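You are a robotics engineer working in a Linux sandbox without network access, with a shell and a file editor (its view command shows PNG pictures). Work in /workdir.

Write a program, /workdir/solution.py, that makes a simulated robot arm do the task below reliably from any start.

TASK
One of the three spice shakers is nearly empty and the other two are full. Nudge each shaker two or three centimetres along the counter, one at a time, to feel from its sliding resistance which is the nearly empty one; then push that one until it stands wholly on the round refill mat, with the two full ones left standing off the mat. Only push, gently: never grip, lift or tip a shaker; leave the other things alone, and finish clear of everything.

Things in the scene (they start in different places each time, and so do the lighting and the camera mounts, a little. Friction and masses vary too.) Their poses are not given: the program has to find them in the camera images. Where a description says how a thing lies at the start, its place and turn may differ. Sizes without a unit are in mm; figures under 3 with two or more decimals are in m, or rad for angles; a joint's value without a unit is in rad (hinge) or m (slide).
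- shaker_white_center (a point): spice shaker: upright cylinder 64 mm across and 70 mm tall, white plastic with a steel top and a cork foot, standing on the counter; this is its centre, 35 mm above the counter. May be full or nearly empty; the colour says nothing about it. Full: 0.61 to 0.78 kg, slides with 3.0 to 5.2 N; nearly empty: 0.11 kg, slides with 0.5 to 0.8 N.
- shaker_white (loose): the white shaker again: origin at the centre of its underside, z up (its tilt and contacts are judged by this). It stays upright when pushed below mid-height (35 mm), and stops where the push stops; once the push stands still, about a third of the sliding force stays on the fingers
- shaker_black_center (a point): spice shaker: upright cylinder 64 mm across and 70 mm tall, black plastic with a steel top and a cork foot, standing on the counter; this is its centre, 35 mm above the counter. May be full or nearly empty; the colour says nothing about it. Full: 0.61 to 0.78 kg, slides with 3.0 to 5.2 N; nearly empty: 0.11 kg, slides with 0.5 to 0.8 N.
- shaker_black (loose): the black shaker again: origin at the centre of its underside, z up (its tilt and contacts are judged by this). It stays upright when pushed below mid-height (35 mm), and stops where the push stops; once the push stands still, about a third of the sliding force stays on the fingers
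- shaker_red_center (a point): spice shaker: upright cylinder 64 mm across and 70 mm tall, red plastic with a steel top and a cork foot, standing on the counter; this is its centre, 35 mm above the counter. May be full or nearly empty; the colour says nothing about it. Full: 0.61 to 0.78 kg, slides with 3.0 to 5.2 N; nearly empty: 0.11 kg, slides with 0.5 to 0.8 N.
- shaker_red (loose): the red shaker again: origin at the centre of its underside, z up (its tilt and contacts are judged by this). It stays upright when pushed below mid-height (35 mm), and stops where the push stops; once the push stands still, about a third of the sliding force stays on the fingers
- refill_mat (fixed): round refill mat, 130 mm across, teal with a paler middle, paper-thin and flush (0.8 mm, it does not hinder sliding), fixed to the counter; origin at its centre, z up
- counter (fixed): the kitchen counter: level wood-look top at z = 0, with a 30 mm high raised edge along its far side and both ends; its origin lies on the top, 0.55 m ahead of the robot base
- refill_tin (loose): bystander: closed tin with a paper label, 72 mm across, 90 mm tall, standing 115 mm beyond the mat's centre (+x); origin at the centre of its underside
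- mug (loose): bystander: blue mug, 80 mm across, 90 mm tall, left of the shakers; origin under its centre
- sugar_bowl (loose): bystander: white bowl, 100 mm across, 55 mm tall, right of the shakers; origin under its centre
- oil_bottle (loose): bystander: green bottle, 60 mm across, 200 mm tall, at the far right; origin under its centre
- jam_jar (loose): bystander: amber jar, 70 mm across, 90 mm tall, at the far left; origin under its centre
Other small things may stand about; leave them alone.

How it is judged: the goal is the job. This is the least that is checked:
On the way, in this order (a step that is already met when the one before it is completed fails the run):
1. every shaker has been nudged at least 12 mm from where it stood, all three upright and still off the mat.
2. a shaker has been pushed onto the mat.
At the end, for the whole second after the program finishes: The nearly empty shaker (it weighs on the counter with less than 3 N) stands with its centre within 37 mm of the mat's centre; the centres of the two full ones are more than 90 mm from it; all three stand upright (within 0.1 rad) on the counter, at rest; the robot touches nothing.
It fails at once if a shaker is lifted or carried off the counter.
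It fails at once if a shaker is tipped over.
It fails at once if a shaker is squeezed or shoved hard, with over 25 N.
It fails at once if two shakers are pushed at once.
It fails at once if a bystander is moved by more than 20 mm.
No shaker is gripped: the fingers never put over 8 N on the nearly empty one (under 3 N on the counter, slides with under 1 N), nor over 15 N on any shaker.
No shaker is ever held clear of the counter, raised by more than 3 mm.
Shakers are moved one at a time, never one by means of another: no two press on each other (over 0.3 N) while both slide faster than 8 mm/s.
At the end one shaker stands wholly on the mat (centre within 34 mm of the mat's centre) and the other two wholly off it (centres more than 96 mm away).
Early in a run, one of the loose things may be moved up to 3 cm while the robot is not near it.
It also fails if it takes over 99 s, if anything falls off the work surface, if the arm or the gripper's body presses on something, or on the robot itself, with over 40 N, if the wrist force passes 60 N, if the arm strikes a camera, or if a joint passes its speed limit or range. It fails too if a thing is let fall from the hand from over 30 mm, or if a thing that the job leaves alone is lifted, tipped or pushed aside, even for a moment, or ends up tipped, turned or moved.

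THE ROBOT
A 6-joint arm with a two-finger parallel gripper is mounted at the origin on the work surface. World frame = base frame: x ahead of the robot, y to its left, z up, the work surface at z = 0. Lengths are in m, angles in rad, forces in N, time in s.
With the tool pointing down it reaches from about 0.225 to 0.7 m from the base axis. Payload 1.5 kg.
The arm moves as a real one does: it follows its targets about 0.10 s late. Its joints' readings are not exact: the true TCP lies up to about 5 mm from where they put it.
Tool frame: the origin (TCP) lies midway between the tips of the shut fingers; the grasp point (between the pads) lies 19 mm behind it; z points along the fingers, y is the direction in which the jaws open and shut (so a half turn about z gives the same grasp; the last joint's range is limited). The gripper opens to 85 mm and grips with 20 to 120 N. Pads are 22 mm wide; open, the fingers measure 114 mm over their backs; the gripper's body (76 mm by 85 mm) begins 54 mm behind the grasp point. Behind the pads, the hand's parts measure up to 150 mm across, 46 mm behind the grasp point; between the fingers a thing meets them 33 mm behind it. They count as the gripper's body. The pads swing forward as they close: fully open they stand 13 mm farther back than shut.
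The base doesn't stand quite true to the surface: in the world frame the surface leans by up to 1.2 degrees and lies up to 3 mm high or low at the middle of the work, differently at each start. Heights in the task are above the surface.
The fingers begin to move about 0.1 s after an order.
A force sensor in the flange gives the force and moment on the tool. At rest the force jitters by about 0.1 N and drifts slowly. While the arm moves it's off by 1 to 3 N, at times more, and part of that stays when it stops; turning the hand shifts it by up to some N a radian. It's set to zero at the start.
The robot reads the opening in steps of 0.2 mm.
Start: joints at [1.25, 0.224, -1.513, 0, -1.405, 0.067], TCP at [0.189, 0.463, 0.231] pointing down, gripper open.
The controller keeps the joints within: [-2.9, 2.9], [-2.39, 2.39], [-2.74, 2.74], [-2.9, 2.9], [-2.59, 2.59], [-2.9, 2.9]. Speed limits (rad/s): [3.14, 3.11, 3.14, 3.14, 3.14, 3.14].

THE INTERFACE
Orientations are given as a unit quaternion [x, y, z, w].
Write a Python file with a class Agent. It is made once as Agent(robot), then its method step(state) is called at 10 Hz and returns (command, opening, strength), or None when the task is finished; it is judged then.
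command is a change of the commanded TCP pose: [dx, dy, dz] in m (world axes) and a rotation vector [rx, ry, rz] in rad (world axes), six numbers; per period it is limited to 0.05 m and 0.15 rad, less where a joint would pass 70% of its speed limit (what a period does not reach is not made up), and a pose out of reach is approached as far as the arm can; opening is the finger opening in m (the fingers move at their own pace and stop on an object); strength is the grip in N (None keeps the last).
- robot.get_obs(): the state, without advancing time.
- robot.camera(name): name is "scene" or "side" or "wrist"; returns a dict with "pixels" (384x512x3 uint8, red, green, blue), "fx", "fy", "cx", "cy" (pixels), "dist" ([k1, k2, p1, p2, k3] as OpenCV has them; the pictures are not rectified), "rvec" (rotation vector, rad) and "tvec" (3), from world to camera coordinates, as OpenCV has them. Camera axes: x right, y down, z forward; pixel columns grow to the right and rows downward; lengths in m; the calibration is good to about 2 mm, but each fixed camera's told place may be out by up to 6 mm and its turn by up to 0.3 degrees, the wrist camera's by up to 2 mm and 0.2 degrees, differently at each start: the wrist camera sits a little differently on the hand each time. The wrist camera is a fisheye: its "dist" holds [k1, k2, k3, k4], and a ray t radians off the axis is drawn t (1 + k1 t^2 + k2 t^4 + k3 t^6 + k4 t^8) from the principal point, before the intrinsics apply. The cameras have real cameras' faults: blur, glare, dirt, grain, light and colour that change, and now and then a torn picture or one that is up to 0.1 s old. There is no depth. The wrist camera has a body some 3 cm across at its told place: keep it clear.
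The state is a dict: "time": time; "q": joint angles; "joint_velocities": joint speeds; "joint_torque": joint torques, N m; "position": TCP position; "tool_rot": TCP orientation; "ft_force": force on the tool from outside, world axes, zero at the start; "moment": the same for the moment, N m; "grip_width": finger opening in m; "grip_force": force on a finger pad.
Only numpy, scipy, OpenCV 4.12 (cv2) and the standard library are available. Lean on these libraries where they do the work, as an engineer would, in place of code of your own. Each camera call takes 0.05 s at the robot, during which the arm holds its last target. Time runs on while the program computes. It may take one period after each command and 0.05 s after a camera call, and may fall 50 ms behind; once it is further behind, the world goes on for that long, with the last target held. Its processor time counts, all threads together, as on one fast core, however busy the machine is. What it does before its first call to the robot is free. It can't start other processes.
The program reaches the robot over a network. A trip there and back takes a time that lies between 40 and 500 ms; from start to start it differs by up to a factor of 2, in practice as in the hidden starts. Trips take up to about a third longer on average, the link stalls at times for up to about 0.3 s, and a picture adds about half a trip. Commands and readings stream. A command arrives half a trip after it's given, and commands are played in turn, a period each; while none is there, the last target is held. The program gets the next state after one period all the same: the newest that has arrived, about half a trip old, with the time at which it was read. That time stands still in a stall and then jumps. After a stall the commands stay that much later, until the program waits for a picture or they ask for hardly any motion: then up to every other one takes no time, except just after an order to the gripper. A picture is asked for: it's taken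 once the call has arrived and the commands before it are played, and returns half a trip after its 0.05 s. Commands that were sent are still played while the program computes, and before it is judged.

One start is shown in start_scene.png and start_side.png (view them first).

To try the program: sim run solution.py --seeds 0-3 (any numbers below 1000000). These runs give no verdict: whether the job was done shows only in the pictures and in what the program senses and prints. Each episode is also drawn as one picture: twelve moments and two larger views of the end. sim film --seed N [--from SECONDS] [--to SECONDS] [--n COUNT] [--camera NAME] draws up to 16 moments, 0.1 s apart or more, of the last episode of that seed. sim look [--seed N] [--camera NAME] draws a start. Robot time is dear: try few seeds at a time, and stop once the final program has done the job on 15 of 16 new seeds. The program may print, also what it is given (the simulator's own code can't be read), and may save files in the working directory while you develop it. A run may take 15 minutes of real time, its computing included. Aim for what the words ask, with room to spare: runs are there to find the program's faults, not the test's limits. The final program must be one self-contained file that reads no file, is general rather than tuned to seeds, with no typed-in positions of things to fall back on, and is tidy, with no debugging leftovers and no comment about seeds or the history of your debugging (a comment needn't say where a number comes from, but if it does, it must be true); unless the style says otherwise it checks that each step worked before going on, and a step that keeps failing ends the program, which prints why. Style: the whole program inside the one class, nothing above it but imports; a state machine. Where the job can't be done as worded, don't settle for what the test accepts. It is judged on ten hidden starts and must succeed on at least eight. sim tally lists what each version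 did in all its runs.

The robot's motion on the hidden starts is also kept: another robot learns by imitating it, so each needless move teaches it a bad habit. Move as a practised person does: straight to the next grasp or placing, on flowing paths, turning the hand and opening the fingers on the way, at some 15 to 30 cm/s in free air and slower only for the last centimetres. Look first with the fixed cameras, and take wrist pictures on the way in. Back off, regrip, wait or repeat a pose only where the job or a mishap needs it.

View /workdir/start_scene.png

View /workdir/start_side.png

```bash
cd /workdir; ls -la; sim --help; sim run --help; sim look --help; sim film --help; which python python3; python3 -c "import cv2,scipy,numpy;print(cv2.__version__,scipy.__version__,numpy.__version__)"; nproc
```

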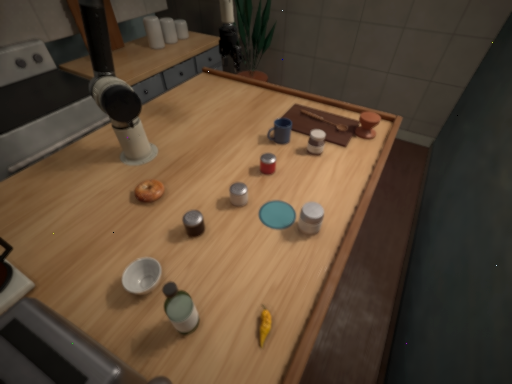

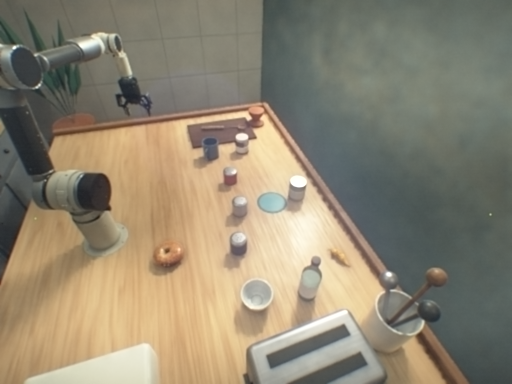

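```text
total 412
drwxr-xr-x  3 agent agent   4096 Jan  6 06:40 .
drwxr-xr-x 23 root  root    4096 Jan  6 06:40 ..
drwxr-xr-x  2 agent agent   4096 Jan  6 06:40 pics
-rw-r--r--  1 agent agent 196302 Jan  1  1970 start_scene.png
-rw-r--r--  1 agent agent 211525 Jan  1  1970 start_side.png
usage: sim [-h] {run,look,film,tally} ...

positional arguments:
  {run,look,film,tally}

options:
  -h, --help            show this help message and exit
usage: sim run [-h] [--seeds SEEDS] [--film] program

positional arguments:
  program

options:
  -h, --help     show this help message and exit
  --seeds SEEDS
  --film
usage: sim look [-h] [--seed SEED] [--camera CAMERA]

options:
  -h, --help       show this help message and exit
  --seed SEED
  --camera CAMERA
usage: sim film [-h] [--seed SEED] [--from START] [--to STOP] [--n N]
                [--camera CAMERA]

options:
  -h, --help       show this help message and exit
  --seed SEED
  --from START
  --to STOP
  --n N
  --camera CAMERA
/bin/python
/bin/python3
4.12.0 1.16.1 2.3.5
4
```

```bash
cd /workdir; for s in 1 2; do for c in scene side wrist; do sim look --seed $s --camera $c; done; done; ls -la pics; sim tally
```

```text
picture: /workdir/pics/look_1.png
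picture: /workdir/pics/look_2.png
picture: /workdir/pics/look_3.png
picture: /workdir/pics/look_4.png
picture: /workdir/pics/look_5.png
picture: /workdir/pics/look_6.png
total 1484
drwxr-xr-x 2 agent agent   4096 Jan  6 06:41 .
drwxr-xr-x 3 agent agent   4096 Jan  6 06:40 ..
-rw-r--r-- 1 agent agent 222474 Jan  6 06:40 look_1.png
-rw-r--r-- 1 agent agent 210344 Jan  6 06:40 look_2.png
-rw-r--r-- 1 agent agent 335463 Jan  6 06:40 look_3.png
-rw-r--r-- 1 agent agent 211678 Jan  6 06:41 look_4.png
-rw-r--r-- 1 agent agent 212412 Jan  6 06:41 look_5.png
-rw-r--r-- 1 agent agent 308518 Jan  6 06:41 look_6.png
no runs yet
```

```bash
cd /workdir; python3 -c "
import cv2,numpy as np
I=[cv2.imread(f'pics/look_{i}.png') for i in range(1,7)]
print([i.shape for i in I])
cv2.imwrite('m.png',np.vstack([np.hstack(I[:3]),np.hstack(I[3:])]))"
```

View /workdir/m.png

```text
[(384, 512, 3), (384, 512, 3), (384, 512, 3), (384, 512, 3), (384, 512, 3), (384, 512, 3)]
```

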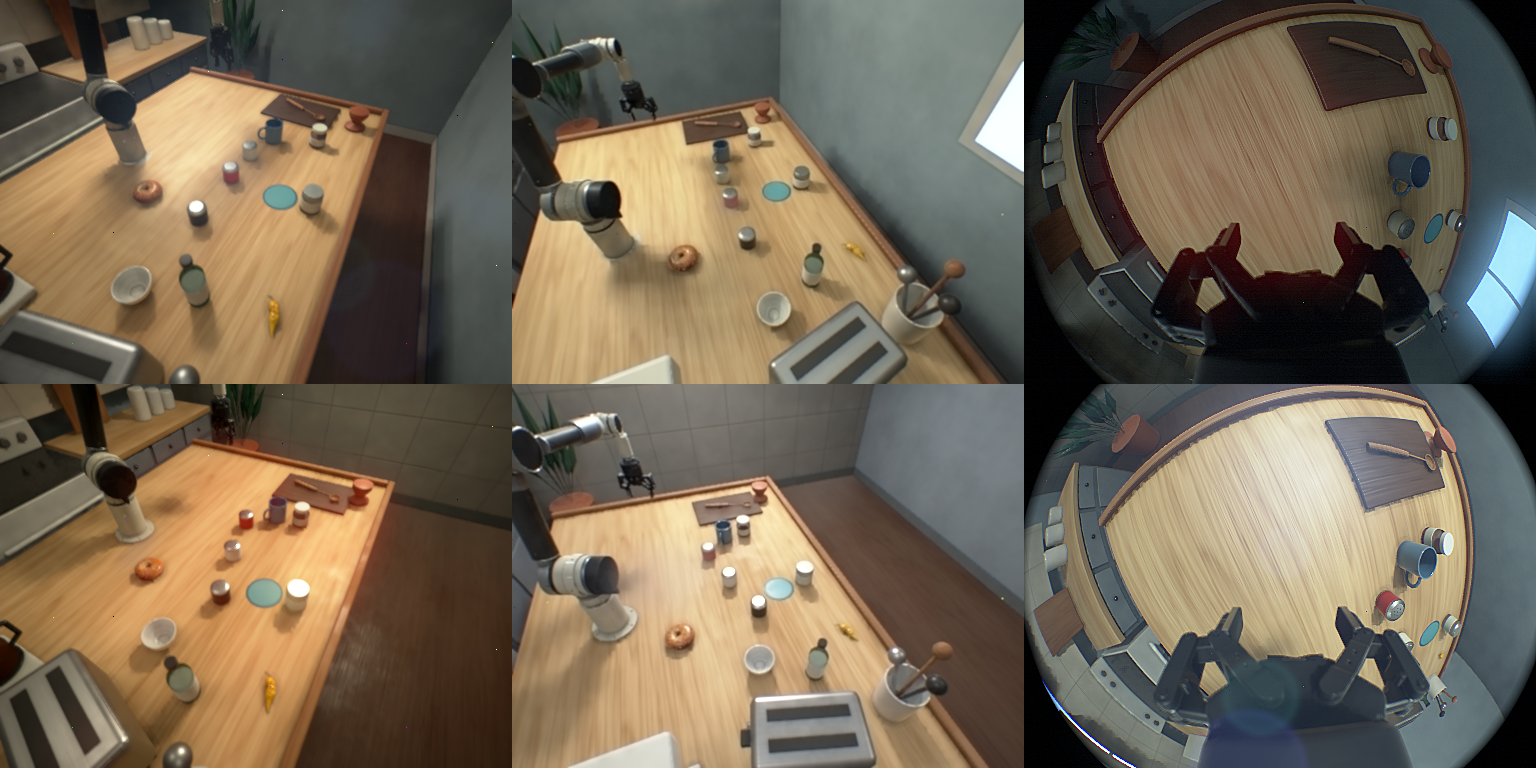

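```bash
cd /workdir; mkdir -p data; cat > grab.py <<'E'
import pickle, time, os
import numpy as np
class Agent:
    def __init__(self, robot):
        self.r = robot
    def step(self, s):
        d = {n: self.r.camera(n) for n in ("scene", "side", "wrist")}
        d["state"] = s
        import zlib
        name = "data/g_%08x.pkl" % zlib.crc32(d["scene"]["pixels"].tobytes())
        pickle.dump(d, open(name, "wb"))
        print(name, self.r.get_obs()["time"])
        return None
E
time sim run grab.py --seeds 0-11; ls data
```

```text
seed 0: ran (1.94 s)
  peaks (forces smoothed over 0.04 s; joint_speed as a share of its limit): {'wrist_N': 0.02, 'joint_speed': 0.0}
  printed:
    data/g_5ebb4c5e.pkl 0.5917
seed 1: ran (1.83 s)
  peaks (forces smoothed over 0.04 s; joint_speed as a share of its limit): {'wrist_N': 0.02, 'joint_speed': 0.0}
  printed:
    data/g_38736812.pkl 0.4917
seed 2: ran (1.87 s)
  peaks (forces smoothed over 0.04 s; joint_speed as a share of its limit): {'wrist_N': 0.02, 'joint_speed': 0.0}
  printed:
    data/g_93ebc12d.pkl 0.525
seed 3: ran (1.74 s)
  peaks (forces smoothed over 0.04 s; joint_speed as a share of its limit): {'wrist_N': 0.02, 'joint_speed': 0.0}
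  printed:
    data/g_cd74e004.pkl 0.4083
seed 4: ran (1.96 s)
  peaks (forces smoothed over 0.04 s; joint_speed as a share of its limit): {'wrist_N': 0.03, 'joint_speed': 0.0}
  printed:
    data/g_c1d25bde.pkl 0.6
seed 5: ran (1.77 s)
  peaks (forces smoothed over 0.04 s; joint_speed as a share of its limit): {'wrist_N': 0.02, 'joint_speed': 0.0}
  printed:
    data/g_c02d9a3b.pkl 0.4333
seed 6: ran (1.92 s)
  peaks (forces smoothed over 0.04 s; joint_speed as a share of its limit): {'wrist_N': 0.02, 'joint_speed': 0.0}
  printed:
    data/g_ab529f47.pkl 0.5667
seed 7: ran (1.77 s)
  peaks (forces smoothed over 0.04 s; joint_speed as a share of its limit): {'wrist_N': 0.01, 'joint_speed': 0.0}
  printed:
    data/g_3912f835.pkl 0.4333
seed 8: ran (1.93 s)
  peaks (forces smoothed over 0.04 s; joint_speed as a share of its limit): {'wrist_N': 0.01, 'joint_speed': 0.0}
  printed:
    data/g_d52987ec.pkl 0.5833
seed 9: ran (1.75 s)
  peaks (forces smoothed over 0.04 s; joint_speed as a share of its limit): {'wrist_N': 0.02, 'joint_speed': 0.0}
  printed:
    data/g_643df7b7.pkl 0.4167
seed 10: ran (1.82 s)
  peaks (forces smoothed over 0.04 s; joint_speed as a share of its limit): {'wrist_N': 0.02, 'joint_speed': 0.0}
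  printed:
    data/g_e21de7e4.pkl 0.4833
seed 11: ran (1.96 s)
  peaks (forces smoothed over 0.04 s; joint_speed as a share of its limit): {'wrist_N': 0.02, 'joint_speed': 0.0}
  printed:
    data/g_e8989080.pkl 0.6083
12 run
g_38736812.pkl
g_3912f835.pkl
g_5ebb4c5e.pkl
g_643df7b7.pkl
g_93ebc12d.pkl
g_ab529f47.pkl
g_c02d9a3b.pkl
g_c1d25bde.pkl
g_cd74e004.pkl
g_d52987ec.pkl
g_e21de7e4.pkl
g_e8989080.pkl

real	0m23.705s
user	0m0.039s
sys	0m0.000s
```

```bash
cd /workdir/data; i=0; for n in 5ebb4c5e 38736812 93ebc12d cd74e004 c1d25bde c02d9a3b ab529f47 3912f835 d52987ec 643df7b7 e21de7e4 e8989080; do mv g_$n.pkl s$i.pkl; i=$((i+1)); done; cd ..
cat > v1.py <<'E'
import pickle,cv2,numpy as np
from scipy.spatial.transform import Rotation as R
np.set_printoptions(precision=4,suppress=True,linewidth=150)
D=[pickle.load(open(f'data/s{i}.pkl','rb')) for i in range(12)]
for d in D[:3]:
    print(d['state'])
    for n in ('scene','side','wrist'):
        c=d[n]; Rm=R.from_rotvec(np.ravel(c['rvec'])).as_matrix(); C=-Rm.T@np.ravel(c['tvec'])
        print(n,{k:v for k,v in c.items() if k!='pixels'},C)
    T=R.from_quat(d['state']['tool_rot']).as_matrix()
    print('tool',T); print('cam in tool',T.T@(C-d['state']['position']),'\n',T.T@Rm.T)
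def top(c,z=0):
    xs=np.arange(.15,.85,.002); ys=np.arange(.55,-.55,-.002)
    X,Y=np.meshgrid(xs,ys)
    P=np.stack([X,Y,X*0+z],-1).reshape(-1,3)
    K=np.array([[c['fx'],0,c['cx']],[0,c['fy'],c['cy']],[0,0,1]])
    uv=cv2.projectPoints(P,np.array(c['rvec']),np.array(c['tvec']),K,np.array(c['dist']))[0].reshape(X.shape+(2,)).astype(np.float32)
    im=cv2.remap(c['pixels'],uv,None,cv2.INTER_CUBIC)[...,::-1].copy()
    for x in np.arange(.2,.85,.1):
        for y in np.arange(-.5,.55,.1): cv2.circle(im,(int((x-.15)/.002),int((.55-y)/.002)),1,(0,255,0),-1)
    return im
for k in range(3):
    cv2.imwrite(f'm{k}.png',np.vstack([np.hstack([top(d[n]) for d in D[4*k:4*k+4]]) for n in('scene','side')]))
E
python3 v1.py
```

View /workdir/m0.png

View /workdir/m1.png

View /workdir/m2.png

```text
{'time': 0.0, 'q': array([ 1.2496,  0.2244, -1.5138,  0.0001, -1.4046,  0.0666]), 'joint_velocities': array([ 0.0005, -0.0003, -0.0013, -0.0006, -0.0009,  0.0002]), 'joint_torque': array([ -0.0361, -18.4777,  16.9229,  -0.6051,  -0.0184,   0.0038]), 'position': array([0.189 , 0.4626, 0.2307]), 'tool_rot': array([ 0.8301,  0.5576, -0.0005,  0.0003]), 'ft_force': array([0., 0., 0.]), 'moment': array([-0.    , -0.0004,  0.0002]), 'grip_force': 0.0, 'grip_width': 0.0854}
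scene {'fx': 263.6088888888889, 'fy': 263.6088888888889, 'cx': 255.5, 'cy': 191.5, 'dist': array([-0.0091,  0.0116,  0.    ,  0.    ,  0.    ]), 'rvec': array([ 2.3496,  0.5806, -0.2165]), 'tvec': array([-0.5209, -0.1741,  1.1472])} [ 0.8747 -0.5541  0.7387]
side {'fx': 279.75466666666665, 'fy': 279.584, 'cx': 256.57733333333334, 'cy': 195.42533333333333, 'dist': array([0., 0., 0., 0., 0.]), 'rvec': array([ 2.3207, -0.3786,  0.1608]), 'tvec': array([-0.577 ,  0.1621,  1.0496])} [ 0.3434 -0.7868  0.8508]
wrist {'fx': 170.4, 'fy': 170.48000000000002, 'cx': 255.5, 'cy': 191.5, 'dist': array([-0.0129, -0.0052,  0.    ,  0.    ]), 'rvec': array([-2.7852,  0.5473,  0.0832]), 'tvec': array([0.008 , 0.4366, 0.5319])} [0.2104 0.5374 0.3748]
tool [[ 0.3781  0.9257 -0.0005]
 [ 0.9257 -0.3781 -0.0011]
 [-0.0012 -0.     -1.    ]]
cam in tool [ 0.0771 -0.0084 -0.1441] 
 [[-0.0001 -0.9535 -0.3015]
 [ 1.     -0.0004  0.0011]
 [-0.0012 -0.3015  0.9535]]
{'time': 0.0, 'q': array([ 1.2496,  0.2244, -1.5139,  0.0001, -1.4046,  0.0666]), 'joint_velocities': array([-0.0005,  0.0002, -0.001 , -0.0001,  0.0008,  0.0008]), 'joint_torque': array([ -0.3003, -25.1098,  17.0238,  -0.6279,   0.0245,   0.0088]), 'position': array([0.189 , 0.4626, 0.2307]), 'tool_rot': array([ 0.8301,  0.5576, -0.0005,  0.0003]), 'ft_force': array([0., 0., 0.]), 'moment': array([0.0047, 0.0031, 0.0018]), 'grip_force': 0.0, 'grip_width': 0.0854}
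scene {'fx': 263.6088888888889, 'fy': 263.6088888888889, 'cx': 255.5, 'cy': 191.5, 'dist': array([-0.0091,  0.0116,  0.    ,  0.    ,  0.    ]), 'rvec': array([ 2.3122,  0.5507, -0.2375]), 'tvec': array([-0.5285, -0.1532,  1.1391])} [ 0.8888 -0.5665  0.6995]
side {'fx': 279.75466666666665, 'fy': 279.584, 'cx': 256.57733333333334, 'cy': 195.42533333333333, 'dist': array([0., 0., 0., 0., 0.]), 'rvec': array([ 2.3385, -0.4294,  0.1252]), 'tvec': array([-0.5649,  0.1944,  1.0575])} [ 0.3572 -0.762   0.8759]
wrist {'fx': 170.4, 'fy': 170.48000000000002, 'cx': 255.5, 'cy': 191.5, 'dist': array([-0.0129, -0.0052,  0.    ,  0.    ]), 'rvec': array([-2.7852,  0.5473,  0.0832]), 'tvec': array([0.008 , 0.4366, 0.5319])} [0.2104 0.5374 0.3748]
tool [[ 0.3782  0.9257 -0.0005]
 [ 0.9257 -0.3782 -0.0011]
 [-0.0012 -0.     -1.    ]]
cam in tool [ 0.0771 -0.0084 -0.1442] 
 [[-0.0001 -0.9535 -0.3015]
 [ 1.     -0.0004  0.0011]
 [-0.0012 -0.3015  0.9535]]
{'time': 0.0, 'q': array([ 1.2496,  0.2244, -1.5139,  0.0001, -1.4046,  0.0666]), 'joint_velocities': array([-0.0005, -0.0004,  0.0007,  0.0002,  0.0014, -0.0009]), 'joint_torque': array([  0.0252, -18.5742,  12.6228,  -0.5994,  -0.0252,  -0.0068]), 'position': array([0.189 , 0.4626, 0.2307]), 'tool_rot': array([ 0.8301,  0.5576, -0.0005,  0.0003]), 'ft_force': array([0., 0., 0.]), 'moment': array([-0.0001,  0.0007,  0.0005]), 'grip_force': 0.0, 'grip_width': 0.0854}
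scene {'fx': 263.6088888888889, 'fy': 263.6088888888889, 'cx': 255.5, 'cy': 191.5, 'dist': array([-0.0091,  0.0116,  0.    ,  0.    ,  0.    ]), 'rvec': array([ 2.3547,  0.5819, -0.2317]), 'tvec': array([-0.5249, -0.1906,  1.142 ])} [ 0.8912 -0.5498  0.7209]
side {'fx': 279.75466666666665, 'fy': 279.584, 'cx': 256.57733333333334, 'cy': 195.42533333333333, 'dist': array([0., 0., 0., 0., 0.]), 'rvec': array([ 2.3454, -0.4072,  0.176 ]), 'tvec': array([-0.5856,  0.1693,  1.0545])} [ 0.3359 -0.7713  0.8808]
wrist {'fx': 170.4, 'fy': 170.48000000000002, 'cx': 255.5, 'cy': 191.5, 'dist': array([-0.0129, -0.0052,  0.    ,  0.    ]), 'rvec': array([-2.7852,  0.5473,  0.0832]), 'tvec': array([0.008 , 0.4366, 0.5319])} [0.2104 0.5374 0.3748]
tool [[ 0.3782  0.9257 -0.0005]
 [ 0.9257 -0.3782 -0.0012]
 [-0.0013 -0.     -1.    ]]
cam in tool [ 0.0772 -0.0084 -0.1442] 
 [[-0.0001 -0.9535 -0.3015]
 [ 1.     -0.0004  0.0011]
 [-0.0012 -0.3015  0.9535]]
```

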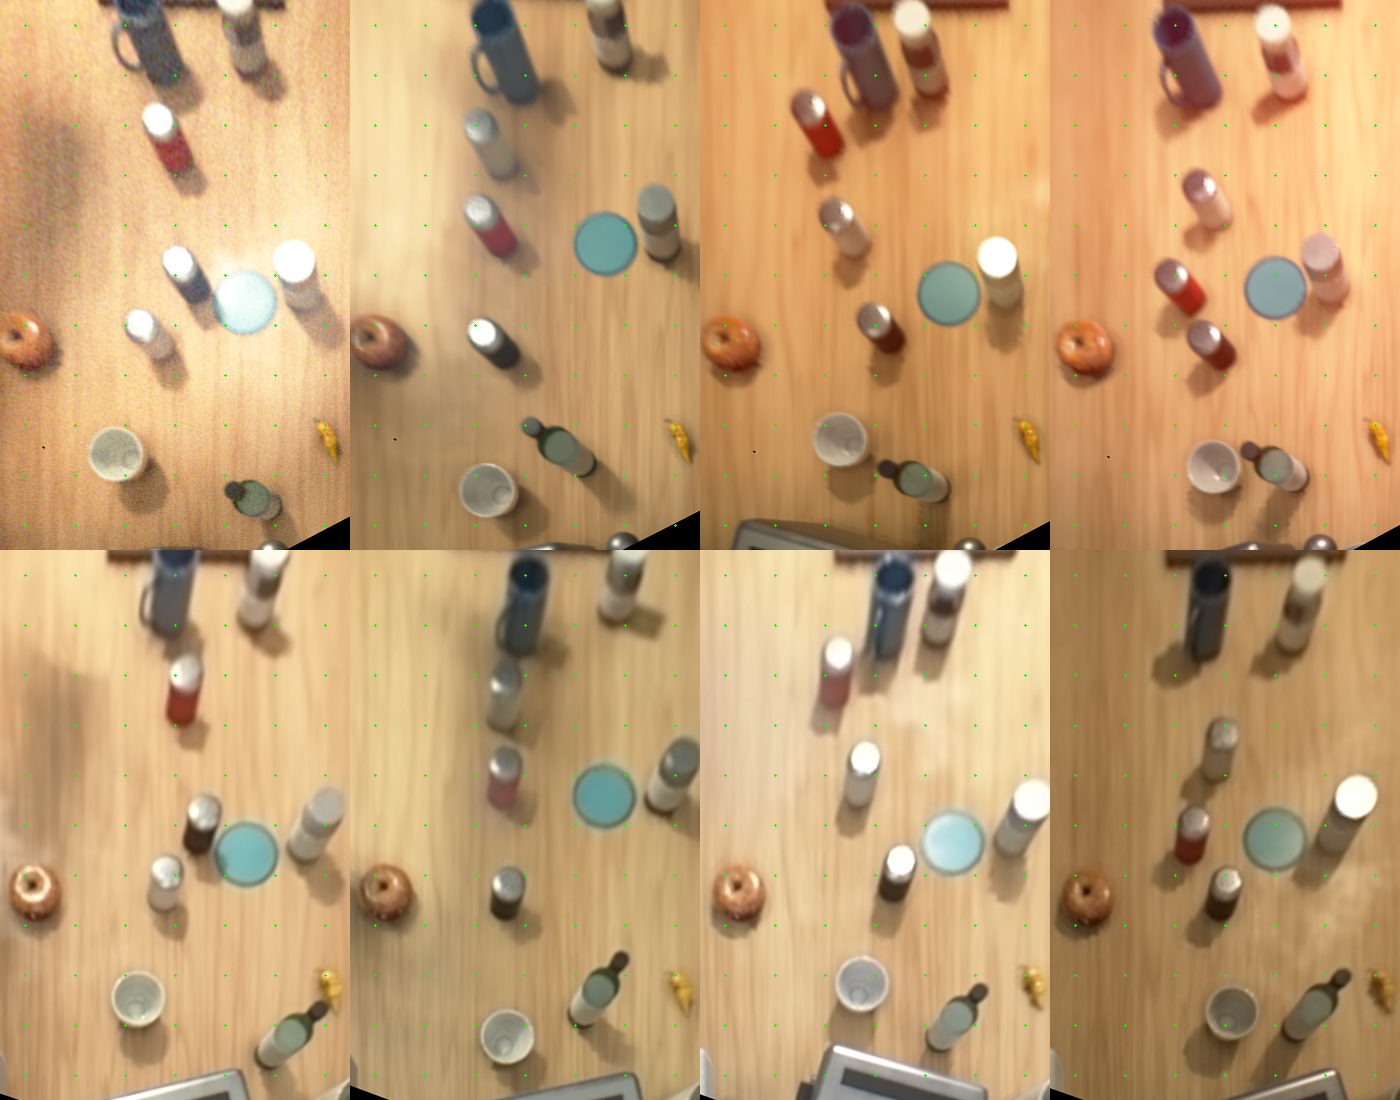

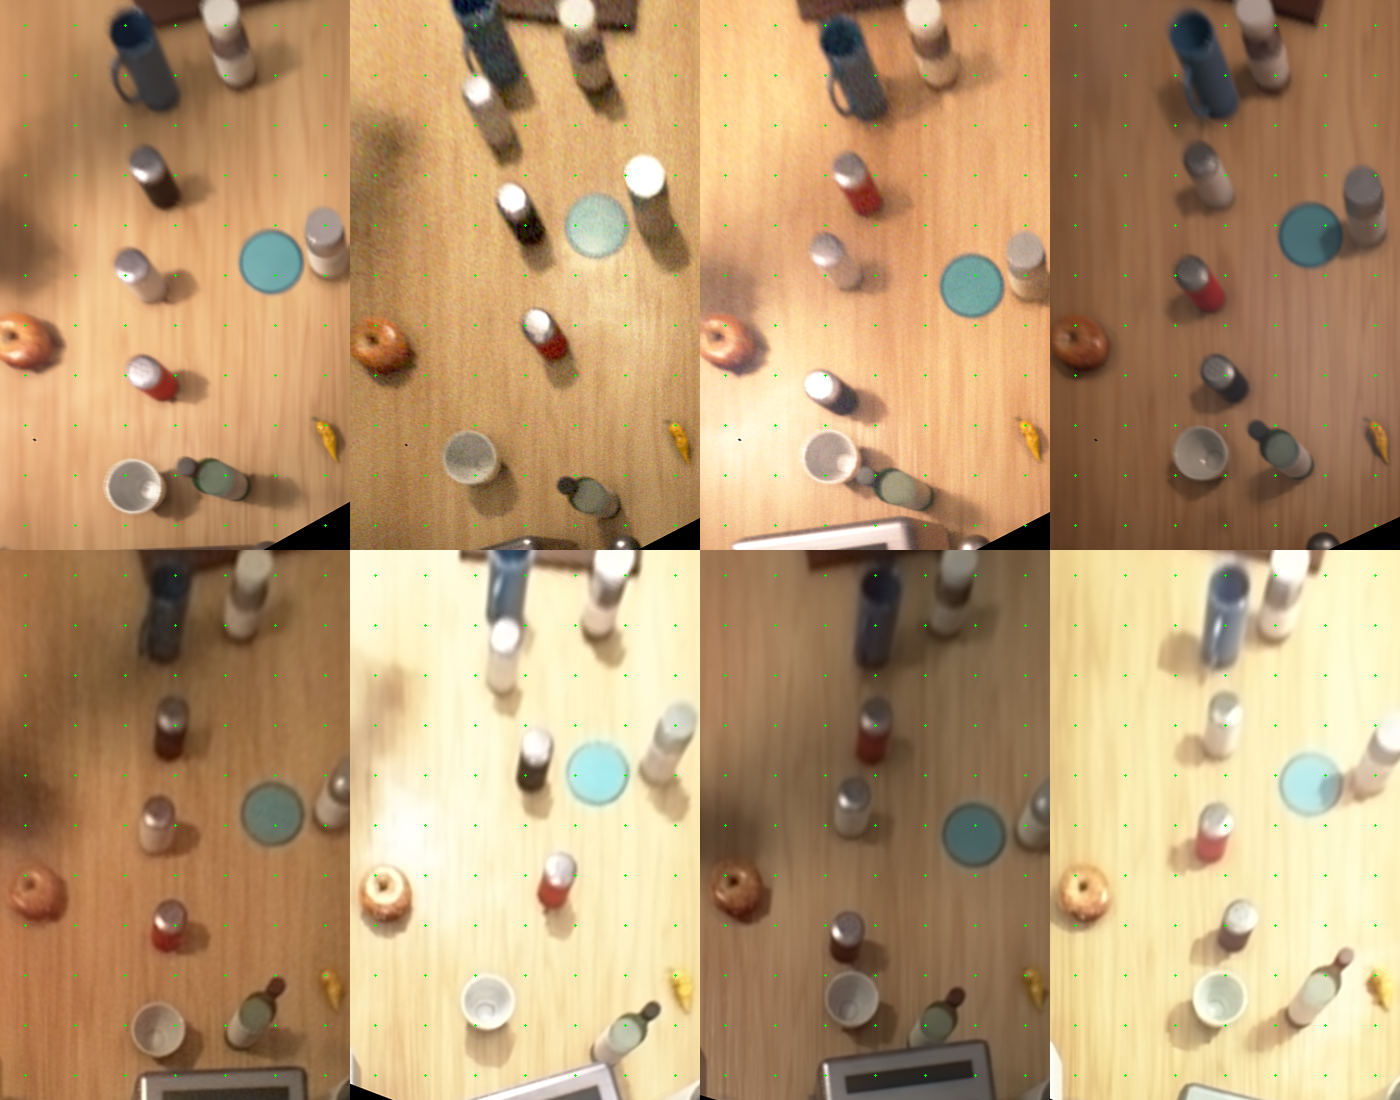

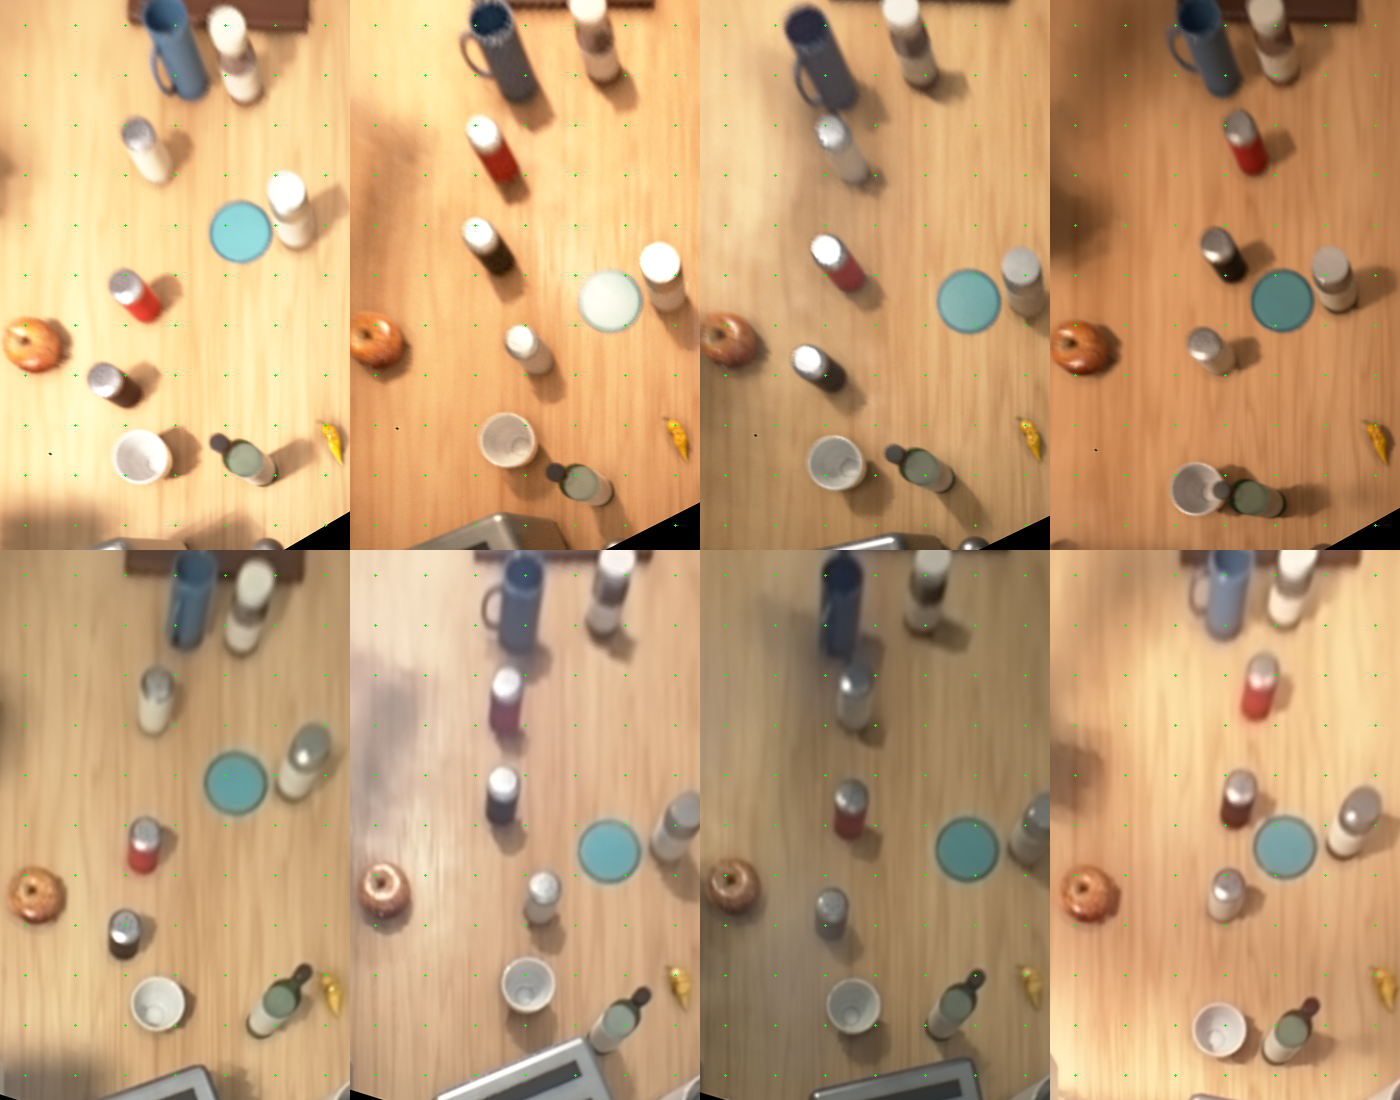

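```bash
cd /workdir; cat > v2.py <<'E'
import pickle,cv2,numpy as np
D=[pickle.load(open(f'data/s{i}.pkl','rb')) for i in range(12)]
def crop(c):
    K=np.array([[c['fx'],0,c['cx']],[0,c['fy'],c['cy']],[0,0,1]])
    u,v=cv2.projectPoints(np.array([[.52,.04,0.03]]),c['rvec'],c['tvec'],K,c['dist'])[0].ravel().astype(int)
    return cv2.resize(c['pixels'][v-75:v+75,u-75:u+75,::-1],None,fx=3,fy=3,interpolation=cv2.INTER_CUBIC)
cv2.imwrite('m.png',np.vstack([np.hstack([crop(D[i][n]) for i in (0,5,7,10)]) for n in('scene','side')]))
E
python3 v2.py
```

View /workdir/m.png

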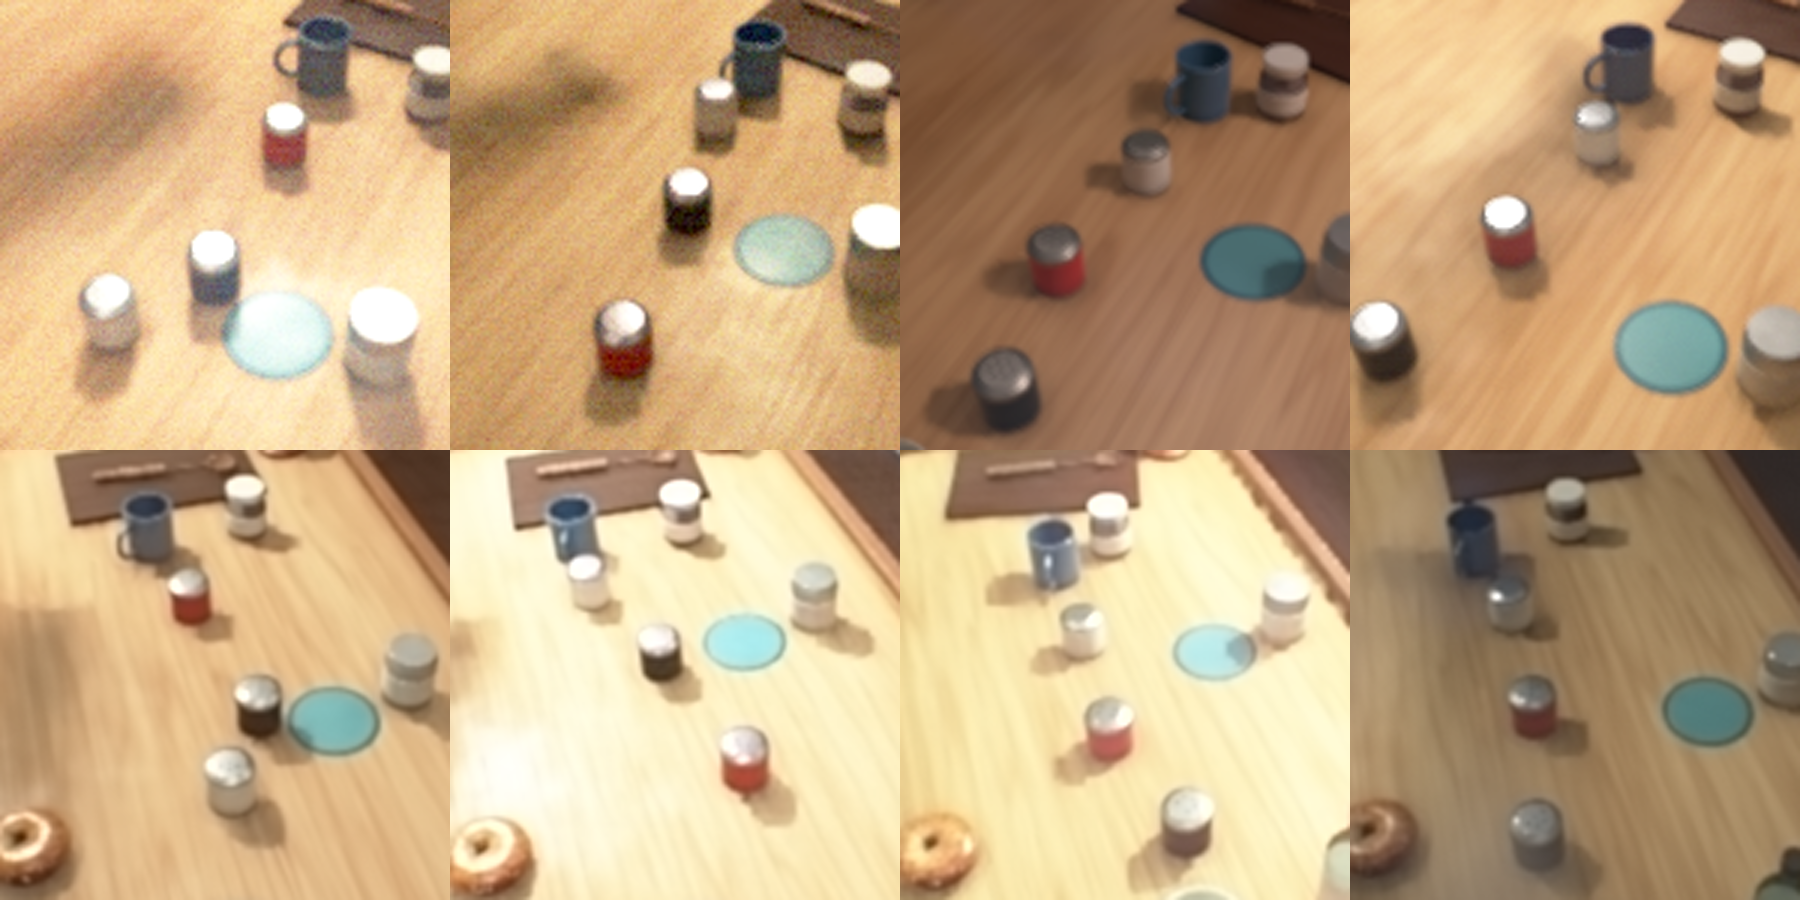

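```bash
cd /workdir; cat > v3.py <<'E'
import pickle,cv2,numpy as np,time,sys,glob
np.set_printoptions(precision=3,suppress=True,linewidth=150)
def view(c,fish=False):
    v=dict(c); v['R']=cv2.Rodrigues(np.asarray(c['rvec'],float))[0]; v['C']=-v['R'].T@np.ravel(c['tvec']); v['fish']=fish
    L=np.log(cv2.GaussianBlur(c['pixels'].astype(np.float32),(0,0),0.9)+20)
    M=np.float32([[.2,.2,.2],[1,-1,0],[-.5,-.5,1]])
    F=cv2.transform(L,M); v['F']=F
    gx=cv2.Sobel(F,-1,1,0,scale=1/8); gy=cv2.Sobel(F,-1,0,1,scale=1/8)
    xx=(gx*gx).sum(2);yy=(gy*gy).sum(2);xy=(gx*gy).sum(2)
    e=xx+yy; n=e+max(4*np.median(e),0.015**2)
    v['E']=np.dstack([(xx-yy)/n,2*xy/n]).astype(np.float32)
    return v
def project(v,P):
    Q=(P-v['C'].astype(np.float32))@v['R'].T.astype(np.float32)
    x,y,z=Q[...,0],Q[...,1],Q[...,2]
    k=[float(a) for a in v['dist']]
    if v['fish']:
        r=np.hypot(x,y)+1e-9;t=np.arctan2(r,z);t2=t*t
        s=t*(1+t2*(k[0]+t2*(k[1]+t2*(k[2]+t2*k[3]))))/r
    else:
        r2=(x*x+y*y)/(z*z); s=(1+r2*(k[0]+r2*(k[1]+r2*k[4])))/z
    return np.stack([v['fx']*x*s+v['cx'],v['fy']*y*s+v['cy']],-1).astype(np.float32)
def outline(v,xy,rb,rt,h):
    d=xy-v['C'][:2]; b=np.arctan2(d[:,1],d[:,0])[:,None]
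    a=np.r_[np.linspace(-90,90,10),[90]*4,np.linspace(90,270,10),[270]*4]*np.pi/180
    u=np.r_[[1]*10,[.8,.6,.4,.2],[0]*10,[.2,.4,.6,.8]]
    r=rb+(rt-rb)*u
    P=np.stack([xy[:,:1]+r*np.cos(a+b),xy[:,1:]+r*np.sin(a+b),h*u+0*b],-1).astype(np.float32)
    return project(v,P)
def samp(im,uv): return cv2.remap(im,uv,None,cv2.INTER_LINEAR)
def escore(v,uv):
    t=np.roll(uv,-1,1)-np.roll(uv,1,1)
    E=samp(v['E'],uv); tx,ty=t[...,0],t[...,1]
    return ((E[...,0]*(ty*ty-tx*tx)-E[...,1]*2*tx*ty)/(tx*tx+ty*ty+1e-9)).mean(1)
def smap(V,shape,xr,yr,st=.005):
    X,Y=np.meshgrid(np.arange(*xr,st),np.arange(*yr,st)); xy=np.c_[X.ravel(),Y.ravel()]
    S=[escore(v,outline(v,xy,*shape)).reshape(X.shape).astype(np.float32) for v in V]
    S=[.75*cv2.dilate(s,np.ones((3,3)))+.25*s for s in S]
    return xy,np.mean(S,0).ravel()
def peaks(xy,s,n,sep):
    s=s.copy();o=[]
    for i in range(n):
        k=s.argmax();o.append([*xy[k],s[k]]);s[np.linalg.norm(xy-xy[k],axis=1)<sep]=-9
    return np.array(o)
if __name__=='__main__':
  for i in range(12):
    d=pickle.load(open(f'data/s{i}.pkl','rb'));t=time.process_time()
    V=[view(d[n]) for n in('scene','side')]
    m=peaks(*smap(V,(.064,.064,0),(.45,.8),(-.25,.25)),2,.05)
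    s=peaks(*smap(V,(.032,.031,.066),(.3,.65),(-.36,.36)),5,.06)
    g=peaks(*smap(V,(.04,.04,.09),(.35,.65),(.28,.52)),2,.06)
    b=peaks(*smap(V,(.05,.05,.055),(.3,.65),(-.52,-.25)),2,.06)
    print(i,time.process_time()-t,'\n mat',*m,'\n sh',*s,'\n mug',*g,'\n bowl',*b)
E
python3 v3.py
```

```text
0 0.24593009799999993 
 mat [ 0.64  -0.055  0.508] [0.54  0.22  0.176] 
 sh [ 0.54  -0.03   0.678] [0.505 0.23  0.664] [ 0.47  -0.14   0.498] [ 0.41  -0.36   0.396] [ 0.635 -0.09   0.344] 
 mug [0.48  0.415 0.654] [0.65  0.415 0.414] 
 bowl [ 0.42  -0.37   0.552] [ 0.42  -0.475  0.201]
1 0.24444056999999997 
 mat [0.66  0.06  0.682] [0.785 0.125 0.23 ] 
 sh [ 0.46  -0.16   0.865] [0.455 0.065 0.776] [0.45  0.22  0.638] [ 0.61  -0.36   0.511] [0.495 0.355 0.475] 
 mug [0.495 0.37  0.745] [0.57  0.36  0.331] 
 bowl [ 0.455 -0.44   0.759] [ 0.61 -0.35  0.36]
2 0.24343559800000003 
 mat [ 0.65  -0.035  0.669] [0.46  0.115 0.218] 
 sh [ 0.535 -0.13   0.804] [0.415 0.26  0.775] [0.465 0.065 0.708] [0.615 0.35  0.614] [ 0.46  -0.325  0.588] 
 mug [0.515 0.36  0.729] [0.62  0.37  0.644] 
 bowl [ 0.465 -0.345  0.704] [ 0.62  -0.405  0.344]
3 0.23306587800000012 
 mat [ 0.6   -0.025  0.661] [ 0.455 -0.025  0.262] 
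 sh [ 0.43  -0.05   0.822] [ 0.49  -0.16   0.801] [0.485 0.115 0.667] [0.455 0.345 0.471] [0.63  0.355 0.45 ] 
 mug [0.46  0.365 0.699] [0.63  0.365 0.584] 
 bowl [ 0.5   -0.395  0.739] [ 0.635 -0.38   0.34 ]
4 0.2426494240000001 
 mat [0.69  0.025 0.655] [0.505 0.185 0.283] 
 sh [0.485 0.155 0.778] [ 0.48  -0.225  0.743] [ 0.455 -0.03   0.652] [0.48  0.345 0.477] [0.545 0.175 0.222] 
 mug [0.475 0.365 0.76 ] [0.63  0.395 0.615] 
 bowl [ 0.455 -0.43   0.689] [ 0.62  -0.4    0.324]
5 0.20612906799999986 
 mat [0.64  0.1   0.522] [0.515 0.13  0.177] 
 sh [0.51  0.085 0.691] [ 0.555 -0.14   0.678] [0.45  0.28  0.391] [ 0.41  -0.36   0.305] [0.645 0.065 0.3  ] 
 mug [0.455 0.425 0.593] [0.645 0.39  0.397] 
 bowl [ 0.42  -0.375  0.506] [ 0.425 -0.435  0.224]
6 0.22019511400000003 
 mat [ 0.695 -0.02   0.667] [0.515 0.17  0.234] 
 sh [0.485 0.145 0.723] [ 0.435 -0.25   0.696] [ 0.445 -0.005  0.613] [0.495 0.33  0.548] [ 0.435 -0.36   0.41 ] 
 mug [0.49  0.345 0.753] [0.635 0.395 0.5  ] 
 bowl [ 0.45  -0.375  0.526] [ 0.42  -0.265  0.27 ]
7 0.20714612799999976 
 mat [0.67  0.08  0.631] [ 0.48  -0.22   0.269] 
 sh [ 0.515 -0.225  0.832] [ 0.47  -0.045  0.791] [0.49  0.155 0.655] [ 0.475 -0.36   0.514] [0.49  0.34  0.502] 
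 mug [0.485 0.35  0.819] [0.595 0.395 0.597] 
 bowl [ 0.48  -0.37   0.671] [ 0.52  -0.255  0.323]
8 0.2521923990000001 
 mat [0.625 0.085 0.677] [ 0.45  -0.04   0.322] 
 sh [ 0.4   -0.235  0.766] [ 0.44  -0.065  0.746] [0.46  0.215 0.733] [ 0.465 -0.36   0.46 ] [0.625 0.05  0.4  ] 
 mug [0.53  0.39  0.864] [0.64  0.375 0.661] 
 bowl [ 0.46  -0.375  0.705] [ 0.41  -0.26   0.397]
9 0.23310803999999985 
 mat [ 0.67  -0.05   0.652] [ 0.52  -0.13   0.247] 
 sh [0.45  0.025 0.797] [ 0.525 -0.165  0.758] [0.455 0.21  0.743] [ 0.49  -0.33   0.546] [0.49  0.355 0.504] 
 mug [0.49  0.375 0.724] [0.65  0.4   0.477] 
 bowl [ 0.495 -0.345  0.685] [ 0.59  -0.37   0.264]
10 0.1603400159999997 
 mat [ 0.685 -0.05   0.682] [0.455 0.035 0.205] 
 sh [ 0.41  -0.205  0.828] [0.445 0.    0.814] [0.45  0.215 0.575] [0.43  0.355 0.562] [ 0.445 -0.36   0.356] 
 mug [0.425 0.365 0.786] [0.59  0.4   0.586] 
 bowl [ 0.45  -0.385  0.697] [ 0.62  -0.38   0.336]
11 0.16817168100000002 
 mat [ 0.615 -0.05   0.679] [0.525 0.05  0.306] 
 sh [0.515 0.015 0.819] [0.555 0.23  0.773] [ 0.49  -0.17   0.728] [ 0.605 -0.08   0.482] [0.53  0.08  0.263] 
 mug [0.495 0.4   0.807] [0.615 0.415 0.672] 
 bowl [ 0.475 -0.43   0.702] [ 0.595 -0.435  0.316]
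```

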